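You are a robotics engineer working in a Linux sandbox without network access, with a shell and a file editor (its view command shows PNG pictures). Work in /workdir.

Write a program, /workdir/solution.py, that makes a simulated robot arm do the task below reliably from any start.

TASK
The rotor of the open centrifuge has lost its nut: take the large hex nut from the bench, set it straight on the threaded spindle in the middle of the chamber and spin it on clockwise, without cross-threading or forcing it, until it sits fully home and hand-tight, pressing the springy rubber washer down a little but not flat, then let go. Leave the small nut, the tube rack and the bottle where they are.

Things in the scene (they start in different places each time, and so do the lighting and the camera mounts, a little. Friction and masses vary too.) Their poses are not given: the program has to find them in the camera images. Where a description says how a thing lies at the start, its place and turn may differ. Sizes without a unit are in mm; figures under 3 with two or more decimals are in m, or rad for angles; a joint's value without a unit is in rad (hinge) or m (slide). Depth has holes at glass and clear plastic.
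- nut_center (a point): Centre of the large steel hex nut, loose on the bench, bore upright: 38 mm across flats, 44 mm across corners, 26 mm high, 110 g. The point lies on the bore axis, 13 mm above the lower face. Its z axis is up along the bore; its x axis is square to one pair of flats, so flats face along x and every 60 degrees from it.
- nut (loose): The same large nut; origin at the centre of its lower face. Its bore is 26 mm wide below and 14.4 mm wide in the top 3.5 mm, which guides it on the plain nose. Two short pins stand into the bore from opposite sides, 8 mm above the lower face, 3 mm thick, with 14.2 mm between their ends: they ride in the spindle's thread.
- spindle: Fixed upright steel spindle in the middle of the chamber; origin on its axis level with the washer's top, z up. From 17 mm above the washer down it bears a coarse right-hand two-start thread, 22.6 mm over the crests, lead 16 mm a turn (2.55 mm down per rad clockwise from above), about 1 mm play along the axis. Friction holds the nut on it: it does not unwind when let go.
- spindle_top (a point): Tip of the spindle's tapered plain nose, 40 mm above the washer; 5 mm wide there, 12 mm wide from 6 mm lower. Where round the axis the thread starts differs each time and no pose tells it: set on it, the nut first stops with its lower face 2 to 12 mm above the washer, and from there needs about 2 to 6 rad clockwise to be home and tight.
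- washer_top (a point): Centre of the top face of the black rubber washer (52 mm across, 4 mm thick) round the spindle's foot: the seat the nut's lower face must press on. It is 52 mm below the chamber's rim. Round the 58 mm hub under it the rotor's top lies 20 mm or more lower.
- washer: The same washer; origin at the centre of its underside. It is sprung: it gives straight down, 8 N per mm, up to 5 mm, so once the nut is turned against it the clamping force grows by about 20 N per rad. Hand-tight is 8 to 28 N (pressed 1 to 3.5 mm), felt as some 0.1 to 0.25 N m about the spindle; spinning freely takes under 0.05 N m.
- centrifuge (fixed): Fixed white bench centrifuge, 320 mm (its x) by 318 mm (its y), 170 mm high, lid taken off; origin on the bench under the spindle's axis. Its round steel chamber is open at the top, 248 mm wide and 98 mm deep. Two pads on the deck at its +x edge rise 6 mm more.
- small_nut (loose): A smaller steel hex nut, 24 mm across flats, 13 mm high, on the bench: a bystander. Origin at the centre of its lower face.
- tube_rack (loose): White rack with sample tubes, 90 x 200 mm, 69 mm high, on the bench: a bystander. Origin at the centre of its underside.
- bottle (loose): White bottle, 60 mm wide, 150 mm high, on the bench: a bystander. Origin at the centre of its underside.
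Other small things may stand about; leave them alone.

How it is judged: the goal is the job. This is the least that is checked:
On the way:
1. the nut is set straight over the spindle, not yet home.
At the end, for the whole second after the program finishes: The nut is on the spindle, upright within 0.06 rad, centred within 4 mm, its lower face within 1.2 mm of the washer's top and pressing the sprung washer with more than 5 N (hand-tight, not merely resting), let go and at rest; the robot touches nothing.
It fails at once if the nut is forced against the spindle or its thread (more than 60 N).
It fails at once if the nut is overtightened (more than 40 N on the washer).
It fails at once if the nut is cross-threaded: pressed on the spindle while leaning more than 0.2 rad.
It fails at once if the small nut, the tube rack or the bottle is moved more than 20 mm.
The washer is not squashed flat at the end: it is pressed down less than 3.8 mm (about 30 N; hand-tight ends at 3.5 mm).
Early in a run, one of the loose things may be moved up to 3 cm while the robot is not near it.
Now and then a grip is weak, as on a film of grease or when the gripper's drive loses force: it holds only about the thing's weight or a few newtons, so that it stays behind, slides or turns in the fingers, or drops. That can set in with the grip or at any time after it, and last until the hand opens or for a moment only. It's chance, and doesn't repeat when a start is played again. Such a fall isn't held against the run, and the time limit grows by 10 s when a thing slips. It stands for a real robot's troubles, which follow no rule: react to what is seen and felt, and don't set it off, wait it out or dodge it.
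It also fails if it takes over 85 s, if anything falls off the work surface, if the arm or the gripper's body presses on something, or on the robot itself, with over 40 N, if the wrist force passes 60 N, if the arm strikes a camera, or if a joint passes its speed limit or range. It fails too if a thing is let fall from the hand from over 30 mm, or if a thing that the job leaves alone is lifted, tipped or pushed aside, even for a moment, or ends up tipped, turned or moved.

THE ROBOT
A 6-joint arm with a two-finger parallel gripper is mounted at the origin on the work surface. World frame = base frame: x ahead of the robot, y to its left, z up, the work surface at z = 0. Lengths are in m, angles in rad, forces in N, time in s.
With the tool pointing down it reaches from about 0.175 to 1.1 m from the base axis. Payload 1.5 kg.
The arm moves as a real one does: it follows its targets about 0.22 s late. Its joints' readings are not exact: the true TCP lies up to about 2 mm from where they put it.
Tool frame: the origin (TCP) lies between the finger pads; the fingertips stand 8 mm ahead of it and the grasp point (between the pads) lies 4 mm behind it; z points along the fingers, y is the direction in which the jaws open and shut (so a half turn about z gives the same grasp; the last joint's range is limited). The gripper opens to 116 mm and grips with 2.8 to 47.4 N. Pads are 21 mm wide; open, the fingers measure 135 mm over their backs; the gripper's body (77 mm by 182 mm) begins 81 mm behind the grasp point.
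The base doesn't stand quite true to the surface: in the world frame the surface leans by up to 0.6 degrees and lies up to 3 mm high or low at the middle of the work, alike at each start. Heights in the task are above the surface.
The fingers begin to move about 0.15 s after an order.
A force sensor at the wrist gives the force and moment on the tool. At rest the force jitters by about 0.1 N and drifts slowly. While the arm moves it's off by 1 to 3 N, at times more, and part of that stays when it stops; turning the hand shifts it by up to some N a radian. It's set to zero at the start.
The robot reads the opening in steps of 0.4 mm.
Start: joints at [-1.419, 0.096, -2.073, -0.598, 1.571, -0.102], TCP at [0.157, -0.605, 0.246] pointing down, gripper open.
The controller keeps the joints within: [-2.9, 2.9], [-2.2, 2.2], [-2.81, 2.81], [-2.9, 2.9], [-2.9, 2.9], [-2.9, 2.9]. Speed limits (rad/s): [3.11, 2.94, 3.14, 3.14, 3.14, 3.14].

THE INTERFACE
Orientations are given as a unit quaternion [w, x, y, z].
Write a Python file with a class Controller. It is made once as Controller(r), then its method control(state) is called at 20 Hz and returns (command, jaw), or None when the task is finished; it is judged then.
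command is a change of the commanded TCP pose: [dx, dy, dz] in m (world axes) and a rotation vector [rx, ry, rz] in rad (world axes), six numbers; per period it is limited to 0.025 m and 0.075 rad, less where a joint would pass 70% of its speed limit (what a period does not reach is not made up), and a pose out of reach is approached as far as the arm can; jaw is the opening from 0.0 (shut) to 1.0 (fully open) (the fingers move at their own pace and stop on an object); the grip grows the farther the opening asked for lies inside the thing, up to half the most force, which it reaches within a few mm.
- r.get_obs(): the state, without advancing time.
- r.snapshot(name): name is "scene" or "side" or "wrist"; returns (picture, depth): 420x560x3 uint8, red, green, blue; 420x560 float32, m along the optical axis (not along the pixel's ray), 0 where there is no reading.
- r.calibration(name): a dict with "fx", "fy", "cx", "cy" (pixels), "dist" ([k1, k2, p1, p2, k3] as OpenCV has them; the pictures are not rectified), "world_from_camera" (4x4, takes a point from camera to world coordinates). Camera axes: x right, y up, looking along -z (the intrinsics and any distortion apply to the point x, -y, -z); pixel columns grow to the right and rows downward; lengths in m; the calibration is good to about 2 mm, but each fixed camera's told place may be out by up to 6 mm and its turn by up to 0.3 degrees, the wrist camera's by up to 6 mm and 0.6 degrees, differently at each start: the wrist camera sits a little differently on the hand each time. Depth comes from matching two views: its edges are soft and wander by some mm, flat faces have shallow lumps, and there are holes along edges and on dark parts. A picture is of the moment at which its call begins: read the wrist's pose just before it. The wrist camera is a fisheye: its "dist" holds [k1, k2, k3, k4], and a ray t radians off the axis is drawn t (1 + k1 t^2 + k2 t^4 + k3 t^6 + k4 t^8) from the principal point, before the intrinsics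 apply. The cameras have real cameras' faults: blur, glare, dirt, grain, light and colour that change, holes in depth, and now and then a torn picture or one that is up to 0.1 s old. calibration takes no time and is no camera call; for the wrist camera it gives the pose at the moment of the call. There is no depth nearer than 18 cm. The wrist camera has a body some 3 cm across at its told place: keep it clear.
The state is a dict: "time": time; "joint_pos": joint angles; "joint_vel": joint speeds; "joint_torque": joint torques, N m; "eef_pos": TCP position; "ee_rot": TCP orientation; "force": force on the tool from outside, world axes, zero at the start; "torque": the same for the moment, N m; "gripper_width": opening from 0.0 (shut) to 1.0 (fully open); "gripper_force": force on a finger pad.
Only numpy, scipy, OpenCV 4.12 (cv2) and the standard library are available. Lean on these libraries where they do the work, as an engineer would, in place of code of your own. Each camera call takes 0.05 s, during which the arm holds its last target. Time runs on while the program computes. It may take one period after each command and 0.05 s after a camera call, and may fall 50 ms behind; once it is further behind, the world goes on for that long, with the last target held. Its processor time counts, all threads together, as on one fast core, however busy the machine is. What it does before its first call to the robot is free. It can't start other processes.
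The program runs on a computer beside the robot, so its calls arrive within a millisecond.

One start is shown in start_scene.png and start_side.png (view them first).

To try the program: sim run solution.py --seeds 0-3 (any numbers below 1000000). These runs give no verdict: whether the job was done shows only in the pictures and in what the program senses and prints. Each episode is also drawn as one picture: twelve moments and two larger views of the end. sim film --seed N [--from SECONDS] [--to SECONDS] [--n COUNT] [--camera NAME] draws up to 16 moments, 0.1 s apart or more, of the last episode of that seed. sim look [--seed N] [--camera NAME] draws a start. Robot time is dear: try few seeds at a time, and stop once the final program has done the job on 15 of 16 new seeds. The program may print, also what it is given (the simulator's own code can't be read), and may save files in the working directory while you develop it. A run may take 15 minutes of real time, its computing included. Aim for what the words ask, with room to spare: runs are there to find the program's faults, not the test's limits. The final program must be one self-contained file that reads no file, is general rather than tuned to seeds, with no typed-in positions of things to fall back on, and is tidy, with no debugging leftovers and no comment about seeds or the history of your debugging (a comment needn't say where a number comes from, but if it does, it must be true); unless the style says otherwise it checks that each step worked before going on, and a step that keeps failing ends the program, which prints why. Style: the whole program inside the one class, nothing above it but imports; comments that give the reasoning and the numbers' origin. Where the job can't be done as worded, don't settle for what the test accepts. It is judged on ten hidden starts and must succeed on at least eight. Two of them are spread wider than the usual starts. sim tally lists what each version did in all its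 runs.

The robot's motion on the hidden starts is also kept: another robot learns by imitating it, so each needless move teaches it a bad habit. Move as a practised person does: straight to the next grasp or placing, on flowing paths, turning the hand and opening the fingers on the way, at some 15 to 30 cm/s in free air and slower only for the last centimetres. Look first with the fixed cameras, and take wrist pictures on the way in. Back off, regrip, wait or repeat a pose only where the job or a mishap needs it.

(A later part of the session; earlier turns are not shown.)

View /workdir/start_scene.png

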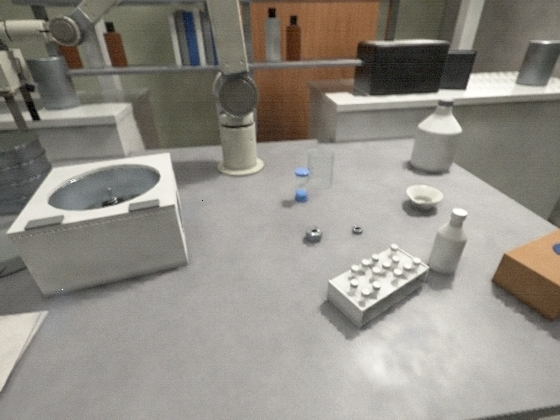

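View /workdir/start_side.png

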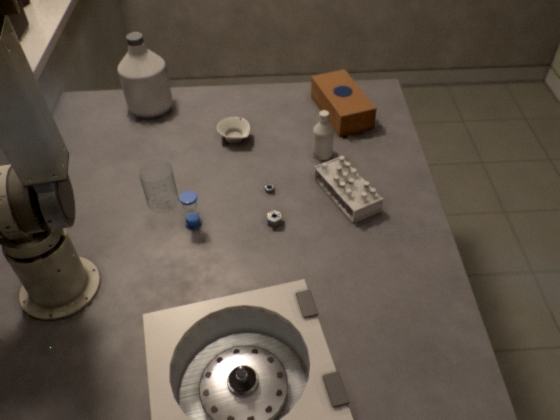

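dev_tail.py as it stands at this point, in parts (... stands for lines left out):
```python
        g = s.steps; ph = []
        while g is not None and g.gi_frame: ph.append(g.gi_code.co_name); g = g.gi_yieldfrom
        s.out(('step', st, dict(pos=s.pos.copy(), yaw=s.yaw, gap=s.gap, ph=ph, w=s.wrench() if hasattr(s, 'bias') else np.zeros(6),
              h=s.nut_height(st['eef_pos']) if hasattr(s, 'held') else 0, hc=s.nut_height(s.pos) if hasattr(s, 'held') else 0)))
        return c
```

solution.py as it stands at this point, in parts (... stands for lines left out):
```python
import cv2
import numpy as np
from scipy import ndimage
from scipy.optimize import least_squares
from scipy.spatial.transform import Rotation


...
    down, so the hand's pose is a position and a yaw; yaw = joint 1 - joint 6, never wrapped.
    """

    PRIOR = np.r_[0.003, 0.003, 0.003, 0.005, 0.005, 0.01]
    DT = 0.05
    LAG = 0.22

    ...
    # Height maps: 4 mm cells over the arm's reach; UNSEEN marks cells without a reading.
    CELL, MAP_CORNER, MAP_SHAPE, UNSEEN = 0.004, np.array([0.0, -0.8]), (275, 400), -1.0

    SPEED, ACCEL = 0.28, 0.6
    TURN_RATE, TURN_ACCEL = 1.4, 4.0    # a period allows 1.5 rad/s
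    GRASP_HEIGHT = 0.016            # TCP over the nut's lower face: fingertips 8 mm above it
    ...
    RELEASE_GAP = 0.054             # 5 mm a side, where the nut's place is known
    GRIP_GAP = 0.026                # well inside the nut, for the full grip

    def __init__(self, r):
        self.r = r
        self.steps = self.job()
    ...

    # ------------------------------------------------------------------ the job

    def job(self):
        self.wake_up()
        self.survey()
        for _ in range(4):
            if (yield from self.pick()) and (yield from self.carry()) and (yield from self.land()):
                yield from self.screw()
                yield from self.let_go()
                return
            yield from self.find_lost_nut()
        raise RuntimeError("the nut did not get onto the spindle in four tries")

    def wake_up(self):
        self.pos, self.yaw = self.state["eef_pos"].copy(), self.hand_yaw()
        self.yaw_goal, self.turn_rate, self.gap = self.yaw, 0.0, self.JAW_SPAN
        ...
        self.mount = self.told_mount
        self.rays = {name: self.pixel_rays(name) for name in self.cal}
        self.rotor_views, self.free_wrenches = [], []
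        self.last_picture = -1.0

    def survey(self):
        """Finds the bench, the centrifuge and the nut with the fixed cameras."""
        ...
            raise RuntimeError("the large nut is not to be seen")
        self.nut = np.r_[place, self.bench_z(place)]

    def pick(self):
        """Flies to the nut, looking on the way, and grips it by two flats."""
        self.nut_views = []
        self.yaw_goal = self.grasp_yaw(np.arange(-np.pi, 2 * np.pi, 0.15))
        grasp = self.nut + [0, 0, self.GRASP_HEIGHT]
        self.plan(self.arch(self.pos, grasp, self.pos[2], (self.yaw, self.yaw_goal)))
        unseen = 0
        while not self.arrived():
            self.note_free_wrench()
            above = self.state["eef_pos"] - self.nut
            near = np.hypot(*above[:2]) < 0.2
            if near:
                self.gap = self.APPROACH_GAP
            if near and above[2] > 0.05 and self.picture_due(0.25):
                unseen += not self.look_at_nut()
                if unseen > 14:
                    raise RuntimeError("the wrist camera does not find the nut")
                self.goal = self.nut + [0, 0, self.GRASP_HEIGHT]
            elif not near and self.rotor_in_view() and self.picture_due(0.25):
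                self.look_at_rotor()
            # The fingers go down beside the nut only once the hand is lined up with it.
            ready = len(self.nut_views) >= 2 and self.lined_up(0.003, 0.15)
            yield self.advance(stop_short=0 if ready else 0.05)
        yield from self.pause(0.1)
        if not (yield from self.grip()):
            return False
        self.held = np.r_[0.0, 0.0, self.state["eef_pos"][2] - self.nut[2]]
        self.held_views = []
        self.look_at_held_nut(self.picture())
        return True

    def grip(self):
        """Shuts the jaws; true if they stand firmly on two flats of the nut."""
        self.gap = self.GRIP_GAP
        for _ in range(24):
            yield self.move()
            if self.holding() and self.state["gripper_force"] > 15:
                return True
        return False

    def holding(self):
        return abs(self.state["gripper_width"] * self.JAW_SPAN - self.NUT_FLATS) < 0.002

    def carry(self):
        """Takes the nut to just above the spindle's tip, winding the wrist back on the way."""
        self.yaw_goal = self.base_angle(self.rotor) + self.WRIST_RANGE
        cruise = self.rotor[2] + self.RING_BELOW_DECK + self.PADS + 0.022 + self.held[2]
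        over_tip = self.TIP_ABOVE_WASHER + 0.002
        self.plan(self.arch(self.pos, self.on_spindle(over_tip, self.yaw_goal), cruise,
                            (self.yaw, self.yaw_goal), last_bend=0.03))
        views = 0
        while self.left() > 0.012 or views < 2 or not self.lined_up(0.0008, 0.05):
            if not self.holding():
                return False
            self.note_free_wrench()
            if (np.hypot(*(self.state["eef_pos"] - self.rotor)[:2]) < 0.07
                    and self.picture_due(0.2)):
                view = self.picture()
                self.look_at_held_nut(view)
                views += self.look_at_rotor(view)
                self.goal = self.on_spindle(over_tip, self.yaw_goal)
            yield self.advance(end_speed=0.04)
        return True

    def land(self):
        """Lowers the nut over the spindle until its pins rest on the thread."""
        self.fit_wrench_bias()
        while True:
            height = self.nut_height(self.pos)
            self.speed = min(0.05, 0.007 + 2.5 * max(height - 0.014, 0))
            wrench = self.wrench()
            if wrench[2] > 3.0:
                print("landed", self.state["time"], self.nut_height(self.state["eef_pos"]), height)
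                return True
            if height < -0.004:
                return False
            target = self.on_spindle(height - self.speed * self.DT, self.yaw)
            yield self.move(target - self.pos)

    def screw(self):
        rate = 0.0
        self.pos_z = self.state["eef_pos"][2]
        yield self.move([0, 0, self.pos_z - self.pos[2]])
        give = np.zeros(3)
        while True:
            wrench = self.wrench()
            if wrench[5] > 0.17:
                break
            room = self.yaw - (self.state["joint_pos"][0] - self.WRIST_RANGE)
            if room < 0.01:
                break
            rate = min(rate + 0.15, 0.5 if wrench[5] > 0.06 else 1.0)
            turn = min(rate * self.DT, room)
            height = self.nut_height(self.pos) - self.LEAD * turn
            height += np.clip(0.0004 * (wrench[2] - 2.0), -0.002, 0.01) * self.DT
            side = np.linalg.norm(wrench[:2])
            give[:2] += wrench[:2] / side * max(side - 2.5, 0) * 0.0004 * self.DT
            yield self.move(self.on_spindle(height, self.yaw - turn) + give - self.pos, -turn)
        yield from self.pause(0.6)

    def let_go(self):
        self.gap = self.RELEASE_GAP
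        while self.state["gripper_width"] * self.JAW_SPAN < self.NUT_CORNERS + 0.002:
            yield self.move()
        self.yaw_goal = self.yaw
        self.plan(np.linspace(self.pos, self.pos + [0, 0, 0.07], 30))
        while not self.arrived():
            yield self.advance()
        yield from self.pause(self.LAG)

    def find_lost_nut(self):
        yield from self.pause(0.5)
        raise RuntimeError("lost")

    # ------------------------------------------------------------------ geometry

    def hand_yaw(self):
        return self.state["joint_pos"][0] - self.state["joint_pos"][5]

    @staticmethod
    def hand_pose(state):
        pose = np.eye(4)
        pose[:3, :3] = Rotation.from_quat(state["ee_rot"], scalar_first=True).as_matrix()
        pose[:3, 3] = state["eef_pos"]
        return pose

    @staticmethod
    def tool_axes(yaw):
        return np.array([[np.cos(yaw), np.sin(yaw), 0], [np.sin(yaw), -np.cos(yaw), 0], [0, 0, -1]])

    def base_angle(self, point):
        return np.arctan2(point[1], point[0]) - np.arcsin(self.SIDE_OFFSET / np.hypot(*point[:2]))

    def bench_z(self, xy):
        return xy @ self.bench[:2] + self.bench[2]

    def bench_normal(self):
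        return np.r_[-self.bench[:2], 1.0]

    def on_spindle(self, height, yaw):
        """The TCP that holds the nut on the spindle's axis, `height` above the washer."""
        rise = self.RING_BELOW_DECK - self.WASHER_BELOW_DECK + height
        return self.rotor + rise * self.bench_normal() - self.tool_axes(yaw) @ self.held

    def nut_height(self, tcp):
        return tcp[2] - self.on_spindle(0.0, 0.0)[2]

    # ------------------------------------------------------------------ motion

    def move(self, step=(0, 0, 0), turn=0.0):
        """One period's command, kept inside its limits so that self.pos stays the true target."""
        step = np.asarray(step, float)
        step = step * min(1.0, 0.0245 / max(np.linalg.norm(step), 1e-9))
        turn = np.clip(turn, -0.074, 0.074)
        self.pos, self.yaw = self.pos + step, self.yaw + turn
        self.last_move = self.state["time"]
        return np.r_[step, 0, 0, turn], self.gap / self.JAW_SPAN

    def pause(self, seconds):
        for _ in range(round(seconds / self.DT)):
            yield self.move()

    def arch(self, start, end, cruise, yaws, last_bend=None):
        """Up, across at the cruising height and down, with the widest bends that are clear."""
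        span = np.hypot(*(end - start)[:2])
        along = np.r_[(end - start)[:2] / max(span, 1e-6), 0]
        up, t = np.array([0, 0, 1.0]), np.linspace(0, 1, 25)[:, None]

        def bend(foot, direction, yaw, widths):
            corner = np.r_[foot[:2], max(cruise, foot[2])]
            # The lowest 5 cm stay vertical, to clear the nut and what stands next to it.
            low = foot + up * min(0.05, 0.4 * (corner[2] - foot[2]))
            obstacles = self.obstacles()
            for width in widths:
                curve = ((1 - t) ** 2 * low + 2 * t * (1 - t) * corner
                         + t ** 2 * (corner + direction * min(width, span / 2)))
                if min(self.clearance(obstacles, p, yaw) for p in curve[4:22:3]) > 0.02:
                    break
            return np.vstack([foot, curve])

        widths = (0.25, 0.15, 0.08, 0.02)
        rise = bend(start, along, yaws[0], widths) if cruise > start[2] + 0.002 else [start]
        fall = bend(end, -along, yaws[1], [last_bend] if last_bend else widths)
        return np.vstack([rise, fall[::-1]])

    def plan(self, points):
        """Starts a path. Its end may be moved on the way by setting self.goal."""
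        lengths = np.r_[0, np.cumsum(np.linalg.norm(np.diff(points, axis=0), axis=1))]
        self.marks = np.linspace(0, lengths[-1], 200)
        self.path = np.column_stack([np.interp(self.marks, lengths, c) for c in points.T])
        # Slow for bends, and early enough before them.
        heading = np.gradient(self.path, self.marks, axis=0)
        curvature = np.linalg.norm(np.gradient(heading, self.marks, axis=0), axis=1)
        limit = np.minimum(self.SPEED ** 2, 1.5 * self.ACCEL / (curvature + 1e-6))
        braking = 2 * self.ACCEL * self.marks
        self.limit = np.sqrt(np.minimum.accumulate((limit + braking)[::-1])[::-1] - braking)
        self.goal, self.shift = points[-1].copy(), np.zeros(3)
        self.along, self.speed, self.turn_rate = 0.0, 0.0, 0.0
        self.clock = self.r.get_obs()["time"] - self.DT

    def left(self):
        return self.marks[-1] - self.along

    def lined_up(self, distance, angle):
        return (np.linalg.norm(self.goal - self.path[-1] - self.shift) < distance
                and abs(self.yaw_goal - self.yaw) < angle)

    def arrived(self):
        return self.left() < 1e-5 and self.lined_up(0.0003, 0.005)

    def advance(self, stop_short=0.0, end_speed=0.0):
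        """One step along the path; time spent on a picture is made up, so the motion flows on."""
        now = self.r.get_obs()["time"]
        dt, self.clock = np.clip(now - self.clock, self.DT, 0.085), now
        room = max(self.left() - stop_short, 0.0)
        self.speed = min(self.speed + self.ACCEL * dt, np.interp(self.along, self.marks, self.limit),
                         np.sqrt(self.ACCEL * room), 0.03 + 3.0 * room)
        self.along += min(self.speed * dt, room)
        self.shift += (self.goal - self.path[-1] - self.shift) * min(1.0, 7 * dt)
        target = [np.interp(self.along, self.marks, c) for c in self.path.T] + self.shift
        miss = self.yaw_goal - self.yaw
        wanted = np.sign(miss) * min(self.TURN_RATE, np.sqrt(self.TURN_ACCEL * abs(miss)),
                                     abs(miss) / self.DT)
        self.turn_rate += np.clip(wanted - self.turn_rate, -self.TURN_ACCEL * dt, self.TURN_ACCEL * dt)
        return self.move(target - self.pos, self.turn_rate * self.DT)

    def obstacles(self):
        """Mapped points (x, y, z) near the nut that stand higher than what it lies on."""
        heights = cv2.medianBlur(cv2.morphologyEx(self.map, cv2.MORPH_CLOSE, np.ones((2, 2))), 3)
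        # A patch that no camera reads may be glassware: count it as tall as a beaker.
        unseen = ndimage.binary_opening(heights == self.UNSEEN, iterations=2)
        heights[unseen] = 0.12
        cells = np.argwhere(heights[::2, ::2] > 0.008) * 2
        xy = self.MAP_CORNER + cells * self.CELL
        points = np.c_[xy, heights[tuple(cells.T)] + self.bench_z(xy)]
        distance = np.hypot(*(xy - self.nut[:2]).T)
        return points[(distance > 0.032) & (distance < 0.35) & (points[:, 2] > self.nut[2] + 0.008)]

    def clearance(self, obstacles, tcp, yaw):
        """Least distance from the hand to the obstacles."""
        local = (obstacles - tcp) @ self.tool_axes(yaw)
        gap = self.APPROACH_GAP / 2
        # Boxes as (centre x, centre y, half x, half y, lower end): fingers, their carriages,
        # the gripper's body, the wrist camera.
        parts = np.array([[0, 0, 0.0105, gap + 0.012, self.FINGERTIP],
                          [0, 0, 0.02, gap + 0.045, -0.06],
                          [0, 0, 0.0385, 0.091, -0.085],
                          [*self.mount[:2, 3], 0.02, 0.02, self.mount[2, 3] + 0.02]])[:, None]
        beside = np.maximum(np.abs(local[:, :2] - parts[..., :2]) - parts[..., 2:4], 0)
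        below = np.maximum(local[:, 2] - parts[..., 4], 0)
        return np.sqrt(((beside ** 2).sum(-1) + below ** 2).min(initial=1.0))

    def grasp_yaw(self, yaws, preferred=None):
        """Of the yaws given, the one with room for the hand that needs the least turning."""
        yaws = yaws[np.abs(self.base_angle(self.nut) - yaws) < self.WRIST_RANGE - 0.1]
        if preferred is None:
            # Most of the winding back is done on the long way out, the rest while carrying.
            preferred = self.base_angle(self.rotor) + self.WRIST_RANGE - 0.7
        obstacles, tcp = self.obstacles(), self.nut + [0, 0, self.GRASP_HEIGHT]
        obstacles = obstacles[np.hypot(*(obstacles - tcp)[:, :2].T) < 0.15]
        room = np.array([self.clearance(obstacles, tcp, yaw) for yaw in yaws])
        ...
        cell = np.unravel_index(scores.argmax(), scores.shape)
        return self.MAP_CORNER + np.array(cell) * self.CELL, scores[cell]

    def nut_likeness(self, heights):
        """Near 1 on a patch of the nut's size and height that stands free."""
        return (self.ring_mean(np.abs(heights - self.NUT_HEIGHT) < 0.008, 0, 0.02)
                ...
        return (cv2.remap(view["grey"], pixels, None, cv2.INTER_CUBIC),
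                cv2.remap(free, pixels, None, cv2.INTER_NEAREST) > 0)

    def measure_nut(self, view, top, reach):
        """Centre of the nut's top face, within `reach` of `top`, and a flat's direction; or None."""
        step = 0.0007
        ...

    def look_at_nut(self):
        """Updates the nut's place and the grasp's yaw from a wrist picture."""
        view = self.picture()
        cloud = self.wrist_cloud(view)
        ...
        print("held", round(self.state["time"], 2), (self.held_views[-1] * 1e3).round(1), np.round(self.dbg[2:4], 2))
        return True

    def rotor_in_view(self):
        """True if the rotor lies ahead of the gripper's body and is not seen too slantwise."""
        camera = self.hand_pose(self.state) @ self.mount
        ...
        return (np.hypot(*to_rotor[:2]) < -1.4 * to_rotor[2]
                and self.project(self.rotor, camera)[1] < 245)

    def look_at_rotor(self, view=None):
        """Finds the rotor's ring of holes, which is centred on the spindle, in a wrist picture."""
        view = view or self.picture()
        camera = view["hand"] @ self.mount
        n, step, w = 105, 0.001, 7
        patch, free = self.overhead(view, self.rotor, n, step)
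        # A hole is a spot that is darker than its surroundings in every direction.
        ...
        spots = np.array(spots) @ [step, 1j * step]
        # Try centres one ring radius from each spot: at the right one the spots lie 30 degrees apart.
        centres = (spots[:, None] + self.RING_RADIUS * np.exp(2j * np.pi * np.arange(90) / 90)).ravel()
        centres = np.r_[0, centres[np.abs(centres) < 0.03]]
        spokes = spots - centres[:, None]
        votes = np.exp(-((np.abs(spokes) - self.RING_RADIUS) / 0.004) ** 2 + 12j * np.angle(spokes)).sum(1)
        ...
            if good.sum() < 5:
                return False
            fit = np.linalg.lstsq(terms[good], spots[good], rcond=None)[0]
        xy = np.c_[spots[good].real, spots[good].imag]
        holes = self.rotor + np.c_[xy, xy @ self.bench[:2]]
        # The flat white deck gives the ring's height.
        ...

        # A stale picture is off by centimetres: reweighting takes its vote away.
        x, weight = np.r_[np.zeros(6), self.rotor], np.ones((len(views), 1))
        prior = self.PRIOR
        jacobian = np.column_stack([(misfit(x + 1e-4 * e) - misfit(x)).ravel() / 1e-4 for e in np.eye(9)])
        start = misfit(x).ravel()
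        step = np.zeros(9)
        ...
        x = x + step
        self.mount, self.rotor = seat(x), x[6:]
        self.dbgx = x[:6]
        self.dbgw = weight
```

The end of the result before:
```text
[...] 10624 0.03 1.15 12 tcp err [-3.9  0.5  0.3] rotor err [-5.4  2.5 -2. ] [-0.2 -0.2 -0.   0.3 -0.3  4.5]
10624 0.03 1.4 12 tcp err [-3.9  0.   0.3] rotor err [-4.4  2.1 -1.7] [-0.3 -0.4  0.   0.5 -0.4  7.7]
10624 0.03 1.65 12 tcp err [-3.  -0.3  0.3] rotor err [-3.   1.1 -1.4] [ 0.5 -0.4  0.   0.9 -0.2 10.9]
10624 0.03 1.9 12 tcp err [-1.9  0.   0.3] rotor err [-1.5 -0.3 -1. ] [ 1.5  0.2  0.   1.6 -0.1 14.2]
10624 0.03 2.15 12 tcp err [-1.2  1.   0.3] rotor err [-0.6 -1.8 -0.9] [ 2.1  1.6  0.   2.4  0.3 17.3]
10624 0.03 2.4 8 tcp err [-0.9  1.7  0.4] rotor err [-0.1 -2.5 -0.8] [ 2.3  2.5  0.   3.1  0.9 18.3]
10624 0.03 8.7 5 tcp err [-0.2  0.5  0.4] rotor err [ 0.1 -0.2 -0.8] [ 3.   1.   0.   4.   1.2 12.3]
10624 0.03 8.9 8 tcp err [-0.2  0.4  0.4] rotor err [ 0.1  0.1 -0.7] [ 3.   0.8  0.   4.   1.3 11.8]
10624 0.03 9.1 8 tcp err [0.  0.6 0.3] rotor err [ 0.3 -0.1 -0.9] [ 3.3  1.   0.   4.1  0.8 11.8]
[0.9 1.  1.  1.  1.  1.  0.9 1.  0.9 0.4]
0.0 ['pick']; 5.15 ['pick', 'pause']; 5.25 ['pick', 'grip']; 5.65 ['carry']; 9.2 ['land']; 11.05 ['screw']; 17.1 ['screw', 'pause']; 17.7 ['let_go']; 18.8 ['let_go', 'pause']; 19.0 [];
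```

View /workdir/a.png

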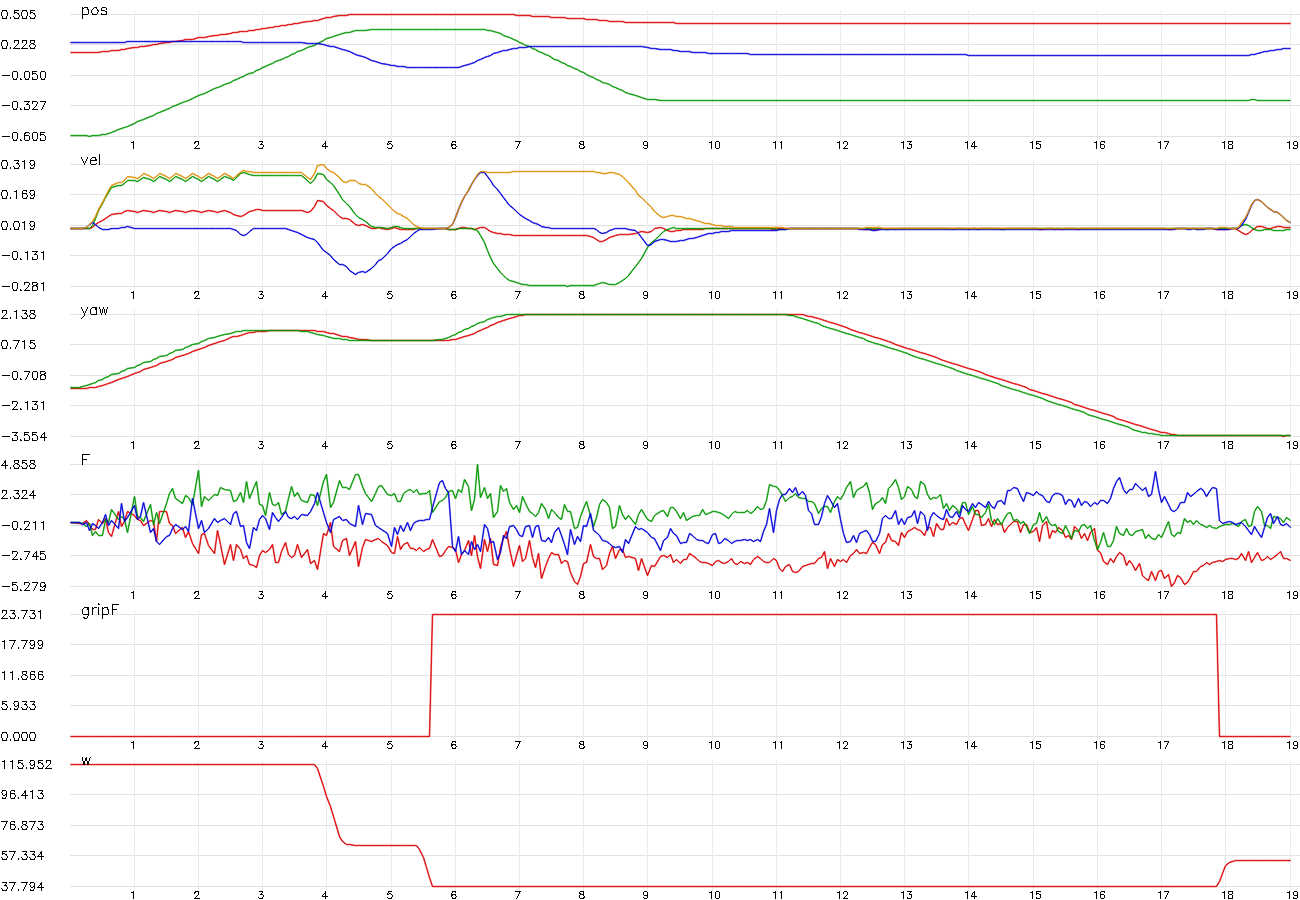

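```bash
cd /workdir; python3 - <<'E'
s=open('solution.py').read()
def cut(a,b,new):
    global s
    i=s.index(a);j=s.index(b,i) if b else len(s);s=s[:i]+new+s[j:]
def rep(a,b):
    global s
    assert s.count(a)==1,a
    s=s.replace(a,b)
rep("    PRIOR = np.r_[0.003, 0.003, 0.003, 0.005, 0.005, 0.01]\n","")
rep("from scipy.optimize import least_squares\n","")
rep("import cv2\n","from collections import Counter\n\nimport cv2\n")
rep("""    def __init__(self, r):""","""    # Hand-tight is 8 to 28 N, felt as 0.1 to 0.25 N m, and grows by 20 N a radian: aim at the middle.
    CLAMP, CLAMP_PER_RAD, TORQUE_PER_CLAMP = 18.0, 20.0, 0.0095

    def __init__(self, r):""")
cut("    def job(self):","    def wake_up","""    def job(self):
        \"\"\"Each step checks its own outcome and returns the step that has to follow.\"\"\"
        self.wake_up()
        self.survey()
        step, tries = self.pick, Counter()
        while step:
            tries[step] += 1
            if tries[step] > 5:
                raise RuntimeError(f"the step '{step.__name__}' keeps failing")
            step = yield from step()

""")
rep("""        self.last_picture = -1.0
""","""        self.last_picture, self.velocity = -1.0, np.zeros(3)
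""")
cut("    def pick(self):","    # ------------------------------------------------------------------ geometry",'''    def pick(self):
        """Flies to the nut, looking on the way, and grips it by two flats."""
        self.nut_views = []
        span = np.hypot(*(self.nut - self.pos)[:2])
        # A long flight winds the wrist most of the way back. It stops 30 degrees short of the
        # roomiest yaw, so that lining up with the flats carries on in the same direction.
        wanted = self.wound_back() - 0.5 if span > 0.3 else self.yaw
        self.roomy_yaw = self.grasp_yaw(wanted + 0.15 * np.arange(-12, 13), wanted)
        self.yaw_goal = self.roomy_yaw - self.SIXTH / 2 if span > 0.3 else self.yaw
        cruise = max(self.pos[2], self.nut[2] + 0.08, self.over_deck() if span > 0.05 else 0)
        self.plan(self.arch(self.nut + [0, 0, self.GRASP_HEIGHT], cruise, self.roomy_yaw))
        misses = 0
        while not self.arrived():
            self.note_free_wrench()
            above = self.state["eef_pos"] - self.nut
            if np.hypot(*above[:2]) < 0.2:
                self.gap = self.APPROACH_GAP
                # Lower down the nut is too near for depth.
                if above[2] > 0.05 and self.picture_due(0.25):
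                    misses += not self.look_at_nut()
                    self.goal = self.nut + [0, 0, self.GRASP_HEIGHT]
            elif self.rotor_in_view() and self.picture_due(0.25):
                self.look_at_rotor()
            if misses > 10 and len(self.nut_views) < 2:
                return self.find_lost_nut
            # The fingers go down beside the nut only once the hand is lined up with it.
            ready = len(self.nut_views) >= 2 and self.lined_up(0.003, 0.15)
            yield self.advance(stop_short=0 if ready else 0.05)
        yield from self.pause(0.1)
        firm = yield from self.grip()
        if not firm and self.has_nut():
            print("The grip is weak: taking it afresh.")
            yield from self.release()
            firm = yield from self.grip()
        if not firm:
            return self.find_lost_nut
        self.look_at_held_nut()
        return self.carry

    def carry(self):
        """Takes the nut to just over the spindle's tip and finishes winding the wrist back."""
        self.yaw_goal = self.wound_back()
        over_tip = self.TIP_ABOVE_WASHER + 0.005
        cruise = max(self.over_deck() + self.GRASP_HEIGHT, self.pos[2] + 0.02)
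        self.plan(self.arch(self.on_spindle(over_tip, self.yaw_goal), cruise, self.yaw_goal, 0.06))
        earlier, pictures, sure = len(self.rotor_views), 0, False
        while not (sure and self.left() < 0.01 and self.lined_up(0.001, 0.05)):
            if not self.has_nut():
                return self.find_lost_nut
            self.note_free_wrench()
            if (np.hypot(*(self.state["eef_pos"] - self.rotor)[:2]) < 0.06
                    and self.picture_due(0.2)):
                pictures += 1
                if self.look_at_rotor():
                    self.goal = self.on_spindle(over_tip, self.yaw_goal)
                    sure = np.sum(self.view_weights[earlier:] > 0.6) >= 2
                if pictures > 12 and not sure:
                    raise RuntimeError("the wrist camera cannot place the spindle")
            yield self.advance()
        return self.land

    def land(self):
        """Lowers the nut over the spindle's nose until its pins rest on the thread."""
        self.fit_wrench_bias()
        wrench, self.give = np.zeros(6), np.zeros(3)
        while True:
            height = self.nut_height(self.pos)
            # The thread stops the nut above the washer; if it has not, the nut is slipping.
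            if not self.has_nut() or height < -0.004:
                return self.regrip
            wrench += 0.6 * (self.wrench() - wrench)
            # Brushing the nose's cone pushes mostly sideways; the thread pushes up.
            if wrench[2] > min(2.5 + 0.8 * np.hypot(*wrench[:2]), 10.0):
                break
            # 12 mm/s where the thread can be met, so that the arm's lag adds under 3 mm.
            speed = np.clip(0.012 + 4 * (height - 0.014), 0.012, 0.04)
            yield self.feel_along_spindle(height - speed * self.DT, 0.0, wrench)
        stop = self.nut_height(self.state["eef_pos"])
        print("landed", self.state["time"], round(stop, 4), round(height, 4), wrench.round(2))
        # Even a nut that has slid to the fingertips meets the thread lower than this.
        if stop > 0.029:
            print("The nut stands on the spindle's tip: lifting it to look again.")
            return self.carry
        yield self.feel_along_spindle(max(height, stop - 0.002), 0.0, wrench)
        return self.screw

    def screw(self):
        """Turns the nut clockwise down the thread until it clamps the washer hand-tight.

        The clamping force is judged half by the torque, which depends on friction, and half by
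        the angle turned under load, which does not.
        """
        first = last = self.hand_yaw()
        rate, wrench, by_angle = 0.0, np.zeros(6), 0.0
        while self.grip_is_firm():
            wrench += 0.6 * (self.wrench() - wrench)
            yaw, by_torque = self.hand_yaw(), wrench[5] / self.TORQUE_PER_CLAMP
            # Free spinning takes under 0.05 N m, and a nut just regripped has to break loose first.
            loaded = wrench[5] > 0.06 and first - yaw > 0.15
            by_angle = by_angle + self.CLAMP_PER_RAD * (last - yaw) if loaded else by_torque
            last = yaw
            # The arm lags, so part of the turn is already on its way.
            missing = (self.CLAMP - (by_torque + by_angle) / 2) / self.CLAMP_PER_RAD - (yaw - self.yaw)
            room = self.yaw - self.state["joint_pos"][0] + self.WRIST_RANGE
            if missing <= 0 or room <= 0 or wrench[5] > 0.23:
                break
            rate = min(rate + self.TURN_ACCEL * self.DT, self.TURN_RATE, 0.2 + 3 * min(missing, room))
            # Follow the lead, leaning on the nut with about 2 N, and keep the fingertips off the washer.
            sink = self.LEAD * rate + 0.0005 * (2.0 - wrench[2])
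            height = max(self.nut_height(self.pos) - sink * self.DT, -0.007)
            yield self.feel_along_spindle(height, -rate * self.DT, wrench)
        else:
            print("The nut slips in the fingers: gripping it afresh.")
            return self.regrip
        torques = []
        for _ in range(5):
            yield self.move()
            torques.append(self.wrench()[5])
        torque = np.mean(torques[2:])
        print("screwed", self.state["time"], np.round([first - self.yaw, by_torque, by_angle, missing, room, torque, 1e3 * self.nut_height(self.state["eef_pos"])], 3))
        if not self.grip_is_firm():
            return self.regrip
        # Out of wrist travel within 4 N of the aim is tight enough to need no second grip.
        if torque > 0.11 and (missing < 0.2 or torque > 0.2):
            return self.let_go
        return self.turn_back

    def turn_back(self):
        """The wrist's travel is used up: lets go, turns back by whole flats and grips again."""
        height = self.nut_height(self.state["eef_pos"])
        # Still to come: the way down, 0.4 rad of play, 0.9 rad of tightening, and a reserve.
        needed = max(height, -0.001) / self.LEAD + 1.7
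        yield from self.release()
        flats = np.clip(np.ceil(needed / self.SIXTH), 1, 5)
        return (yield from self.grip_on_spindle(height, self.yaw + flats * self.SIXTH))

    def regrip(self):
        """After a slip the nut's height and turn are unknown: looks, and grips it on the spindle."""
        yield from self.brake()
        yield from self.release()
        # At this height the pads meet the nut wherever on the thread it sits.
        height = 0.007
        top = self.on_axis(height / 2 + self.NUT_HEIGHT)
        place, slope = self.edges(self.picture(), top, 0.004)
        yaws = self.across_flats(self.flat_vote(place, slope))
        yaws = yaws[yaws < self.wound_back()]
        wanted = max(self.yaw, self.wound_back() - 2 * self.WRIST_RANGE + 2.0)
        return (yield from self.grip_on_spindle(height, yaws[np.argmin(np.abs(yaws - wanted))]))

    def grip_on_spindle(self, height, yaw):
        self.yaw_goal, self.turn_rate = yaw, 0.0
        while abs(yaw - self.yaw) > 0.002 or abs(height - self.nut_height(self.pos)) > 0.0002:
            now = self.nut_height(self.pos)
            yield self.feel_along_spindle(now + np.clip(height - now, -0.003, 0.003),
                                          self.turn_step(self.DT), np.zeros(6))
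        yield from self.pause(0.1)
        if (yield from self.grip()):
            return self.screw
        return self.regrip if self.has_nut() else self.find_lost_nut

    def let_go(self):
        """Opens the hand, lifts it clear of the spindle and checks that the nut is seated."""
        yield from self.release()
        self.yaw_goal = self.yaw
        self.plan(np.array([self.pos, self.pos + [0, 0, 0.06]]))
        while not self.arrived():
            yield self.advance()
        yield from self.pause(0.15)
        height = self.height_on_spindle(self.picture())
        print("final height", height)

    def find_lost_nut(self):
        """Stops, and looks with all cameras for the nut on the bench, the rotor and the deck."""
        print(f"The nut is not in the hand at {self.state['time']:.1f} s: looking for it.")
        yield from self.brake()
        yield from self.release()
        in_chamber = np.hypot(*(self.pos - self.rotor)[:2]) < self.CHAMBER_RADIUS
        # High enough for the wrist camera's depth.
        rise = (self.over_deck() if in_chamber else self.nut[2] + 0.08) - self.pos[2]
        if rise > 0.005:
            self.yaw_goal = self.yaw
            self.plan(np.array([self.pos, self.pos + [0, 0, rise]]))
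            while not self.arrived():
                yield self.advance()
        radius = self.cell_distances(self.rotor)
        on_rotor = self.DECK - self.RING_BELOW_DECK
        shelves = ((0.0, radius > 0.16), (self.DECK, (radius > self.CHAMBER_RADIUS) & (radius < 0.22)),
                   (on_rotor, (radius > self.HUB_RADIUS + 0.012) & (radius < 0.09)))
        for _ in range(3):
            yield from self.pause(0.25)
            view = self.picture()
            clouds = [self.fixed_cloud(name) for name in ("scene", "side")]
            planes = [self.fit_bench(cloud) for cloud in clouds] + [self.bench]
            clouds.append(self.wrist_cloud(view))
            tips = self.state["eef_pos"] - [0, 0, self.FINGERTIP + 0.01]
            clouds = [c[(c[:, 2] < tips[2]) | (np.hypot(*(c - tips)[:, :2].T) > 0.1)] for c in clouds]
            heights = np.max(list(map(self.height_map, clouds, planes)), axis=0)
            found = [(*self.peak(self.nut_likeness(heights - level) * where), level)
                     for level, where in shelves]
            place, likeness, level = max(found, key=lambda f: f[1])
            print("search", found, self.height_on_spindle(view))
            if in_chamber and self.height_on_spindle(view) > -0.01:
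                return self.return_to_spindle
            if likeness > 0.35:
                self.nut = np.r_[place, self.bench_z(place) + level]
                return self.pick
        raise RuntimeError("the nut is nowhere to be seen standing upright")

    def return_to_spindle(self):
        """The nut has dropped onto the spindle: goes down round it with the hand open."""
        self.give, self.yaw_goal = np.zeros(3), self.wound_back()
        self.fit_wrench_bias()
        self.plan(self.arch(self.on_spindle(0.03, self.yaw_goal), self.pos[2], self.yaw_goal, 0.06))
        while not self.arrived():
            yield self.advance()
        yield from self.pause(self.LAG)
        return self.regrip

    # ------------------------------------------------------------------ gripper

    def opening(self):
        return self.state["gripper_width"] * self.JAW_SPAN

    def has_nut(self):
        return self.NUT_FLATS - 0.002 < self.opening() < self.NUT_CORNERS + 0.001

    def grip_is_firm(self):
        """A nut that turns in the fingers prises them apart; a full grip reads 23.7 N."""
        return (self.has_nut() and self.opening() < self.gripped_at + 0.0011
                and self.state["gripper_force"] > 12)

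    def grip(self):
        """Shuts the jaws; true once they press firmly on two flats."""
        self.gap, still = self.GRIP_GAP, 0
        for period in range(30):
            before = self.opening()
            yield self.move()
            # 2.5 mm over the flats' width is a nut 7 degrees askew.
            self.gripped_at = min(self.opening(), self.NUT_FLATS + 0.0014)
            if self.grip_is_firm():
                return True
            still = still + 1 if abs(self.opening() - before) < 0.0002 else 0
            if period > 6 and still >= 3:
                break
        return False

    def release(self):
        self.gap = self.RELEASE_GAP
        for _ in range(30):
            yield self.move()
            if self.opening() > self.NUT_CORNERS + 0.003:
                return
        raise RuntimeError("the gripper does not open")

''')
cut("    def on_spindle","    def nut_height",'''    def wound_back(self):
        """The yaw over the spindle that leaves the wrist's whole travel for screwing."""
        return self.base_angle(self.rotor) + self.WRIST_RANGE

    def over_deck(self):
        """A height 22 mm clear of the centrifuge's pads, the tallest thing on the way."""
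        return self.rotor[2] + self.RING_BELOW_DECK + self.PADS + 0.022

    def on_axis(self, height):
        """The point on the spindle's axis `height` above the washer."""
        rise = self.RING_BELOW_DECK - self.WASHER_BELOW_DECK + height
        return self.rotor + rise * self.bench_normal()

    def on_spindle(self, height, yaw):
        """The TCP that holds the nut's lower face there. The jaws centre the nut in the tool's y."""
        held = [(self.mount @ self.held_in_camera)[0], 0.0, self.held_depth]
        return self.on_axis(height) - self.tool_axes(yaw) @ held

    def across_flats(self, vote):
        """The yaws at which the jaws, which shut along the tool's y, meet two flats squarely."""
        return np.angle(vote) / 6 + np.pi / 2 + self.SIXTH * np.arange(-7, 7)

''')
rep("        self.last_move = self.state[\"time\"]\n","        self.velocity = step / self.DT\n")
rep("    def arch(self, start, end, cruise, yaws, last_bend=None):",'''    def brake(self):
        speed = np.linalg.norm(self.velocity)
        direction = self.velocity / max(speed, 1e-9)
        for slower in np.arange(min(speed, self.SPEED) - 0.06, 0, -0.06):
            yield self.move(direction * slower * self.DT)

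    def feel_along_spindle(self, height, turn, wrench):
        """Moves the nut along and about the spindle's axis, giving way to side forces over 2 N."""
        side = np.hypot(*wrench[:2])
        if side > 2.0:
            self.give[:2] += wrench[:2] * (1 - 2.0 / side) * 0.0006 * self.DT
        return self.move(self.on_spindle(height, self.yaw + turn) + self.give - self.pos, turn)

    def arch(self, end, cruise, end_yaw, last_bend=None):''')
rep("        span = np.hypot(*(end - start)[:2])\n","        start, obstacles = self.pos, self.obstacles()\n        span = np.hypot(*(end - start)[:2])\n")
rep("            obstacles = self.obstacles()\n            for width","            for width")
rep("bend(start, along, yaws[0], widths)","bend(start, along, self.yaw, widths)")
rep("bend(end, -along, yaws[1],","bend(end, -along, end_yaw,")
rep("def advance(self, stop_short=0.0, end_speed=0.0):","def advance(self, stop_short=0.0):")
cut("        miss = self.yaw_goal - self.yaw\n","    def obstacles",'''        return self.move(target - self.pos, self.turn_step(dt))

    def turn_step(self, dt):
        """This period's share of a smooth turn to the yaw goal."""
        miss, change = self.yaw_goal - self.yaw, self.TURN_ACCEL * dt
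        wanted = min(self.TURN_RATE, np.sqrt(self.TURN_ACCEL * abs(miss)), abs(miss) / self.DT)
        self.turn_rate += np.clip(np.sign(miss) * wanted - self.turn_rate, -change, change)
        return self.turn_rate * self.DT

''')
rep("def grasp_yaw(self, yaws, preferred=None):","def grasp_yaw(self, yaws, preferred):")
cut("        if preferred is None:","        obstacles, tcp =","")
rep("    def nut_likeness(",'''    def cell_distances(self, point):
        x, y = (self.MAP_CORNER[k] + self.CELL * np.arange(self.MAP_SHAPE[k]) - point[k] for k in (0, 1))
        return np.hypot(x[:, None], y)

    def nut_likeness(''')
cut("    def measure_nut","    def rotor_in_view",'''    def edges(self, view, centre, reach):
        """Places round a nut near `centre`, and the brightness slope at each, both as x + iy."""
        n = int((reach + 0.026) / self.EDGE_STEP)
        patch, free = self.overhead(view, centre, n, self.EDGE_STEP)
        patch = cv2.GaussianBlur(patch, (0, 0), 1.0)
        slope = (cv2.Sobel(patch, -1, 0, 1) + 1j * cv2.Sobel(patch, -1, 1, 0)) / 8 * free
        k = np.arange(-n, n + 1) * self.EDGE_STEP
        # Saturated, so that glints count for no more than plain edges.
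        return k[:, None] + 1j * k, slope / (np.abs(slope) + 0.04)

    @staticmethod
    def flat_vote(place, slope):
        """A hexagon's edges face six ways, so their sixth powers agree: six times a flat's angle."""
        outward = np.cos(np.angle(slope) - np.angle(place)) ** 2 > 0.6
        outline = slope[(np.abs(place) > 0.013) & (np.abs(place) < 0.023) & outward]
        weight = np.abs(outline) ** 2
        return np.sum(weight * np.exp(6j * np.angle(outline))) / (weight.sum() + 1e-9)

    def measure_nut(self, view, top, reach):
        """The centre of the nut's top face within `reach` of `top`, and its flat vote; or None."""
        place, slope = self.edges(view, top, reach)
        # The bore is a dark spot: brightness rises outward all round its edge.
        k = np.arange(-18, 19) * self.EDGE_STEP
        spoke = k[:, None] + 1j * k
        ring = np.exp(-((np.abs(spoke) - 1.05 * self.BORE / 2) / 0.0015) ** 2)
        ring = ring / ring.sum() * np.exp(1j * np.angle(spoke))
        score = sum(cv2.filter2D(part(slope).astype(np.float32), -1, part(ring))
                    for part in (np.real, np.imag)) * (np.abs(place) < reach)
        self.dbg = score.max()
        if score.max() < 0.3:
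            return None
        excess = score - 0.7 * score.max()
        spots, _ = ndimage.label(excess > 0)
        centre = np.average(place, weights=excess * (spots == spots.flat[score.argmax()]))
        return top + [centre.real, centre.imag, 0], self.flat_vote(place - centre, slope)

    def look_at_nut(self):
        """Updates the nut's place, its surroundings and the grasp's yaw from a wrist picture."""
        view = self.picture()
        cloud = self.wrist_cloud(view)
        distance = np.hypot(*(cloud - self.nut)[:, :2].T)
        height = (cloud - self.nut) @ self.bench_normal()
        around = (distance < 0.07) & (np.abs(height) < 0.012)
        if around.sum() < 100:
            return False
        floor = self.nut[2] + np.median(height[around])
        level = floor - self.bench_z(self.nut[:2])
        heights = self.height_map(cloud[distance < 0.2], self.bench)
        seen = heights > self.UNSEEN
        self.map[seen] = heights[seen]
        # The nut may have been moved 3 cm since the survey, which is itself over 1 cm uncertain.
        place, likeness = self.peak(self.nut_likeness(heights - level) * (self.cell_distances(self.nut) < 0.06))
        if likeness < 0.3:
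            if not self.nut_views:
                print("nut: no blob", likeness)
                return False
            place = self.nut[:2]
        found = self.measure_nut(view, np.r_[place, floor + self.NUT_HEIGHT], 0.01)
        if found is None:
            print("nut: no bore", likeness, self.dbg)
            return False
        self.nut_views.append((found[0] - [0, 0, self.NUT_HEIGHT], found[1]))
        # The median of the last three rides out a stale or torn picture; nearer votes count more.
        self.nut = np.median([v[0] for v in self.nut_views[-3:]], axis=0)
        yaws = self.across_flats(sum(v[1] * 1.5 ** i for i, v in enumerate(self.nut_views)))
        if len(self.nut_views) == 1:
            self.yaw_goal = self.grasp_yaw(yaws, self.roomy_yaw)
        elif self.left() > 0.1:
            self.yaw_goal = self.grasp_yaw(yaws, self.yaw_goal)
        else:
            self.yaw_goal = yaws[np.argmin(np.abs(yaws - self.yaw_goal))]
        print("nut", round(self.state["time"], 2), (found[0] * 1e3).round(1), np.round([likeness, self.dbg, abs(found[1]), np.angle(found[1]) / 6, self.yaw_goal], 2))
        return True

    def look_at_held_nut(self):
        """Notes where the gripped nut sits, as the wrist camera sees it.

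        Kept in the camera's axes, the place stays right when the camera's seat is refined.
        """
        view = self.picture()
        top = self.nut + [0, 0, self.NUT_HEIGHT]
        found = self.measure_nut(view, top, 0.007)
        self.held_in_camera = np.linalg.inv(view["hand"] @ self.mount) @ np.r_[found[0] if found else top, 1]
        self.held_depth = view["hand"][2, 3] - self.nut[2]
        print("held", round(self.state["time"], 2), found is not None, round(self.dbg, 2), (self.mount @ self.held_in_camera * 1e3).round(1), self.opening())

    def height_on_spindle(self, view):
        """Height over the washer of the lower face of a nut on the spindle, by the wrist's depth.

        A bare spindle shows the washer instead of the nut's top, and so reads far below zero.
        """
        cloud = self.wrist_cloud(view) - self.on_axis(self.NUT_HEIGHT)
        ring = np.abs(np.hypot(*cloud[:, :2].T) - 0.015) < 0.003
        return np.median(cloud[ring, 2]) if ring.sum() > 15 else np.nan

''')
rep("    SPEED, ACCEL =","    EDGE_STEP = 0.0007              # about half a wrist pixel at the nut\n\n    SPEED, ACCEL =")
rep("    def look_at_rotor(self, view=None):","    def look_at_rotor(self):")
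rep("view = view or self.picture()","view = self.picture()")
rep("n, step, w = 105, 0.001, 7","n, step, w = 115, 0.001, 7")
rep("np.abs(centres) < 0.03]","np.abs(centres) < 0.038]")
rep("        xy = np.c_[spots[good].real","        if abs(abs(fit[1]) - self.RING_RADIUS) > 0.003:\n            return False\n        xy = np.c_[spots[good].real")
rep("        prior = self.PRIOR\n","        prior = np.r_[0.004, 0.004, 0.003, 0.005, 0.005, 0.025]\n")
rep("        self.dbgw = weight\n","        self.view_weights = weight\n")
open('solution.py','w').write(s)
E
sed -i "s/hasattr(s, 'held')/hasattr(s, 'held_depth')/g" dev_tail.py
cat solution.py dev_tail.py > dev.py; sim run dev.py --seeds 0-3
```

```text
seed 0: ran (17.5 s)
  peaks (forces smoothed over 0.04 s; joint_speed as a share of its limit): {'wrist_N': 21.64, 'joint_speed': 0.59}
  printed:
    log logs/14929.pkl
    rotor 1.1 5 -0.43 [-8.6 12.4 69.6] [ 572.1 -154.8   90.4] [-0.  0.  0. -0. -0.  0.]
    rotor 1.35 7 -0.13 [-0.5 -2.  69.8] [ 572.8 -157.3   90.6] [ 0.6 -0.   0.  -0.7  0.7  1.8]
    rotor 1.6 11 0.16 [ 0.5 -2.5 69.8] [ 575.7 -160.2   90.4] [ 1.6  0.   0.  -1.7  1.2  7.6]
    rotor 1.85 12 0.44 [-2.7 31.5 69.7] [ 574.6 -159.    90.4] [ 1.  -0.1  0.  -1.5  1.   5.6]
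    rotor 2.1 12 0.72 [ 1.9 -4.1 69.9] [ 579.8 -163.1   89.9] [ 3.2  0.9  0.  -2.4  1.5 14.6]
    rotor 2.35 12 0.99 [ 0.4 -1.5 70.1] [ 581.4 -164.6   89.4] [ 3.9  1.8  0.  -2.8  1.6 17.5]
    rotor 2.6 11 1.22 [-0.2 -1.  70.2] [ 582.2 -165.6   89.1] [ 4.   2.6  0.  -2.9  1.5 19.2]
    rotor 2.85 6 1.36 [-0.7 -0.5 70.3] [ 582.3 -166.    89.1] [ 4.   3.   0.  -2.9  1.3 19.5]
    nut 3.6 [645.7 274.4  24.9] [ 0.84  0.76  0.4   0.49 -0.03]
    nut 3.85 [645.6 274.   25. ] [ 0.79  0.76  0.41  0.48 -0.04]
    nut 4.1 [646.1 273.7  25.3] [ 0.83  0.73  0.43  0.5  -0.03]
    nut 4.35 [646.6 273.   25.6] [ 0.82  0.76  0.51  0.49 -0.03]
    nut 4.6 [646.5 271.9  25.8] [ 0.79  0.7   0.54  0.48 -0.04]
    nut 4.85 [646.1 271.   25.9] [ 0.82  0.7   0.5   0.49 -0.04]
    nut 5.1 [645.7 270.3  26. ] [ 0.82  0.69  0.43  0.47 -0.04]
    nut 5.35 [645.  269.8  26.1] [ 0.83  0.7   0.52  0.51 -0.03]
    held 6.25 True 0.69 [  -1.     3.2   -9.1 1000. ] 0.03779448370970522
    rotor 8.6 7 2.42 [-2.5  2.2 70.5] [ 579.8 -165.6   89.9] [ 2.7  1.2  0.1 -3.3  1.1 17.8]
    rotor 8.8 8 2.45 [ 0.   0.5 70.3] [ 579.6 -165.6   89.8] [ 2.7  0.9  0.1 -3.7  1.1 17.8]
    landed 10.75 0.0086 0.0046 [-2.69  1.75  6.83  0.23  0.61 -0.02]
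    screwed 14.95 [ 4.6320e+00  1.3629e+01  1.9320e+01 -1.0000e-03  1.0520e+00  1.3200e-01
     -1.4100e+00]
    final height -0.0014452568557896672
seed 1: ran (20.5 s)
  peaks (forces smoothed over 0.04 s; joint_speed as a share of its limit): {'wrist_N': 22.05, 'joint_speed': 0.45}
  printed:
    log logs/14438.pkl
    rotor 1.55 8 0.15 [-12.8  18.4  69.5] [ 639.5 -117.4   87.3] [-0.  0. -0. -0.  0.  0.]
    rotor 1.8 9 0.44 [ 0.3 -1.7 70. ] [ 640.4 -119.3   87.6] [ 0.5  0.1  0.  -0.3  0.1  2.5]
    rotor 2.05 12 0.7 [ 1.1 -3.  70.2] [ 643.  -123.    88.1] [ 1.6  0.6  0.  -1.   0.4  9.8]
    rotor 2.3 12 0.91 [ 0.6 -3.6 70.3] [ 645.  -125.9   88.5] [ 2.7  1.8  0.  -1.5  0.6 14.4]
    rotor 2.55 12 1.02 [ 0.2 -3.3 70.4] [ 646.3 -128.1   88.9] [ 3.4  3.   0.  -1.7  0.8 17.2]
    rotor 2.8 12 1.06 [ 0.3 -2.9 70.3] [ 647.  -129.6   89.3] [ 3.6  3.9  0.  -1.7  1.1 19.3]
    rotor 3.05 10 1.06 [ 0.2 -2.6 70.3] [ 647.2 -130.7   89.6] [ 3.6  4.6  0.1 -1.5  1.4 20.7]
    nut 3.3 [483.9 255.3  22.2] [0.83 0.79 0.47 0.19 1.76]
    nut 3.55 [484.1 255.2  22.5] [0.85 0.81 0.44 0.19 1.76]
    nut 3.8 [483.4 255.5  22.9] [0.84 0.82 0.56 0.19 1.76]
    nut 4.05 [482.8 255.6  23.2] [0.87 0.81 0.54 0.18 1.76]
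    nut 4.3 [482.3 255.4  23.6] [0.79 0.81 0.54 0.19 1.76]
    nut 4.55 [482.1 255.4  23.8] [0.76 0.8  0.54 0.18 1.75]
    held 5.35 True 0.72 [ 5.0e-01 -1.1e+00 -8.5e+00  1.0e+03] 0.03779448370970522
    rotor 7.65 5 2.55 [-2.2 -2.2 70.5] [ 646.2 -133.7   89.2] [ 2.2  5.3  0.1 -0.9 -0.3 24.9]
    rotor 7.85 7 2.55 [ 0.4  0.3 70.4] [ 646.3 -133.4   89. ] [ 2.2  5.3  0.1 -0.9 -0.2 24.1]
    landed 9.8 0.009 0.0045 [-6.14  9.25 11.54  1.91  1.37  0.03]
    screwed 14.65 [ 5.0980e+00  1.0392e+01  2.3433e+01 -4.0000e-03  5.8500e-01  9.8000e-02
     -2.0000e+00]
    screwed 17.95 [ 0.268 15.626 15.626 -0.038  2.408  0.169 -1.998]
    final height -0.001956678731415862
seed 2: ran (18.2 s)
  peaks (forces smoothed over 0.04 s; joint_speed as a share of its limit): {'wrist_N': 18.98, 'joint_speed': 0.5}
  printed:
    log logs/10624.pkl
    rotor 0.9 8 -0.75 [-13.5  -0.8  70.1] [ 414.7 -276.6   84.9] [ 0. -0.  0. -0.  0.  0.]
    rotor 1.15 12 -0.47 [ 1.  -0.  69.9] [ 416.1 -276.9   85.1] [-0.2 -0.2 -0.   0.3 -0.3  3.8]
    rotor 1.4 12 -0.19 [ 0.9 -0.4 69.8] [ 417.2 -277.2   85.4] [-0.3 -0.5  0.   0.6 -0.4  6.9]
    rotor 1.65 12 0.09 [ 0.7 -1.2 69.9] [ 418.6 -278.2   85.7] [ 0.5 -0.6  0.   1.  -0.2 10. ]
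    rotor 1.9 12 0.36 [ 0.6 -1.6 70.1] [ 420.1 -279.4   86.1] [ 1.5  0.   0.   1.8 -0.  13.1]
    rotor 2.15 12 0.59 [ 0.  -1.8 70.3] [ 421.  -281.    86.3] [ 2.2  1.3  0.   2.5  0.3 16. ]
    rotor 2.4 10 0.74 [-0.5 -1.3 70.3] [ 421.4 -281.5   86.4] [ 2.4  2.   0.   3.2  0.8 16.5]
    rotor 2.65 6 0.8 [-0.9 -1.2 70.4] [ 421.7 -281.    86.4] [ 2.7  2.   0.   4.   1.4 14.6]
    nut 3.65 [505.1 362.3  24.4] [0.81 0.78 0.46 0.39 0.91]
    nut 3.9 [505.2 362.6  24.7] [0.85 0.78 0.45 0.39 0.91]
    nut 4.15 [505.2 362.9  24.7] [0.85 0.76 0.42 0.37 0.9 ]
    nut 4.4 [504.6 362.9  24.7] [0.79 0.72 0.46 0.39 0.91]
    nut 4.65 [504.3 363.2  24.6] [0.81 0.72 0.5  0.37 0.9 ]
    nut 4.9 [504.  363.1  24.6] [0.81 0.66 0.58 0.39 0.91]
    held 5.65 True 0.65 [-5.0e-01  1.4e+00 -8.5e+00  1.0e+03] 0.03779448370970522
    rotor 8.75 5 2.13 [ 1.1  1.9 69.9] [ 421.9 -279.5   86.4] [ 3.1  1.   0.   4.6  1.6 11.1]
    rotor 8.95 8 2.13 [-0.   0.3 69.9] [ 421.8 -279.4   86.5] [ 3.   0.8  0.   4.5  1.8 11. ]
    landed 10.75 0.0099 0.0058 [-2.13  4.24  7.79  0.8   0.36  0.02]
    screwed 15.65 [ 5.6850e+00  1.1570e+01  1.6192e+01  1.3500e-01 -5.0000e-03  1.3300e-01
     -1.6990e+00]
    final height -0.0016706867004874226
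seed 3: ran (17.35 s)
  peaks (forces smoothed over 0.04 s; joint_speed as a share of its limit): {'wrist_N': 23.27, 'joint_speed': 0.51}
  printed:
    log logs/94472.pkl
    rotor 1.65 5 0.23 [-3.4 10.4 72.1] [ 538.5 -104.5   91.2] [-0. -0. -0.  0.  0.  0.]
    rotor 1.9 12 0.51 [ 1.1 -0.  70.3] [ 539.9 -104.7   91.1] [ 0.1 -0.4 -0.   0.3  0.1  3.6]
    rotor 2.15 12 0.78 [ 0.8 -1.4 69.9] [ 541.7 -106.    91.2] [ 0.9  0.  -0.   0.   0.4  8.1]
    rotor 2.4 12 1.0 [ 0.5 -1.5 70. ] [ 543.2 -107.2   91.3] [ 1.6  0.8  0.  -0.3  0.7 11. ]
    rotor 2.65 12 1.14 [ 0.1 -1.4 70. ] [ 544.  -108.    91.5] [ 1.9  1.6  0.  -0.3  1.1 12.1]
    rotor 2.9 10 1.19 [ 0.2 -1.2 70.1] [ 544.5 -108.6   91.7] [ 1.8  2.2  0.  -0.2  1.6 13.1]
    nut 3.15 [493.6 227.7  26.1] [ 0.84  0.76  0.45 -0.28  1.29]
    nut 3.4 [502.5 243.4  23.5] [ 0.85  0.73  0.39 -0.3   1.28]
    nut 3.65 [494.2 228.3  26.7] [ 0.79  0.78  0.34 -0.35  1.25]
    nut 3.9 [494.  228.3  26.9] [ 0.8   0.77  0.44 -0.32  1.25]
    nut 4.15 [494.5 228.4  27. ] [ 0.82  0.79  0.46 -0.3   1.26]
    nut 4.4 [494.7 228.7  26.9] [ 0.8   0.78  0.51 -0.3   1.27]
    held 5.2 True 0.74 [   1.2    1.7   -9.  1000. ] 0.03779448370970522
    rotor 7.25 7 2.53 [ -1.9 -15.2  70. ] [ 547.9 -120.5   91.3] [-2.4  8.6 -0.1 -3.9  0.5 36.3]
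    rotor 7.45 8 2.53 [-0.8 13.7 69.9] [ 542.3 -111.7   92.2] [-0.7  2.1  0.  -0.4  0.5 18.9]
    rotor 7.65 8 2.53 [ 0.4  0.6 69.8] [ 542.5 -111.3   92.1] [-0.5  1.9  0.  -0.7  0.7 17.6]
    landed 9.4 0.0084 0.0046 [-3.46  3.79  6.96  0.79  0.66  0.01]
    screwed 14.8 [ 5.012 19.437 14.044 -0.03   0.68   0.222 -2.212]
    final height -0.002467872528052459
seed 0 drawn, picture: /workdir/pics/film_14_0.png
seed 1 drawn, picture: /workdir/pics/film_14_1.png
seed 2 drawn, picture: /workdir/pics/film_14_2.png
seed 3 drawn, picture: /workdir/pics/film_14_3.png
4 run
```

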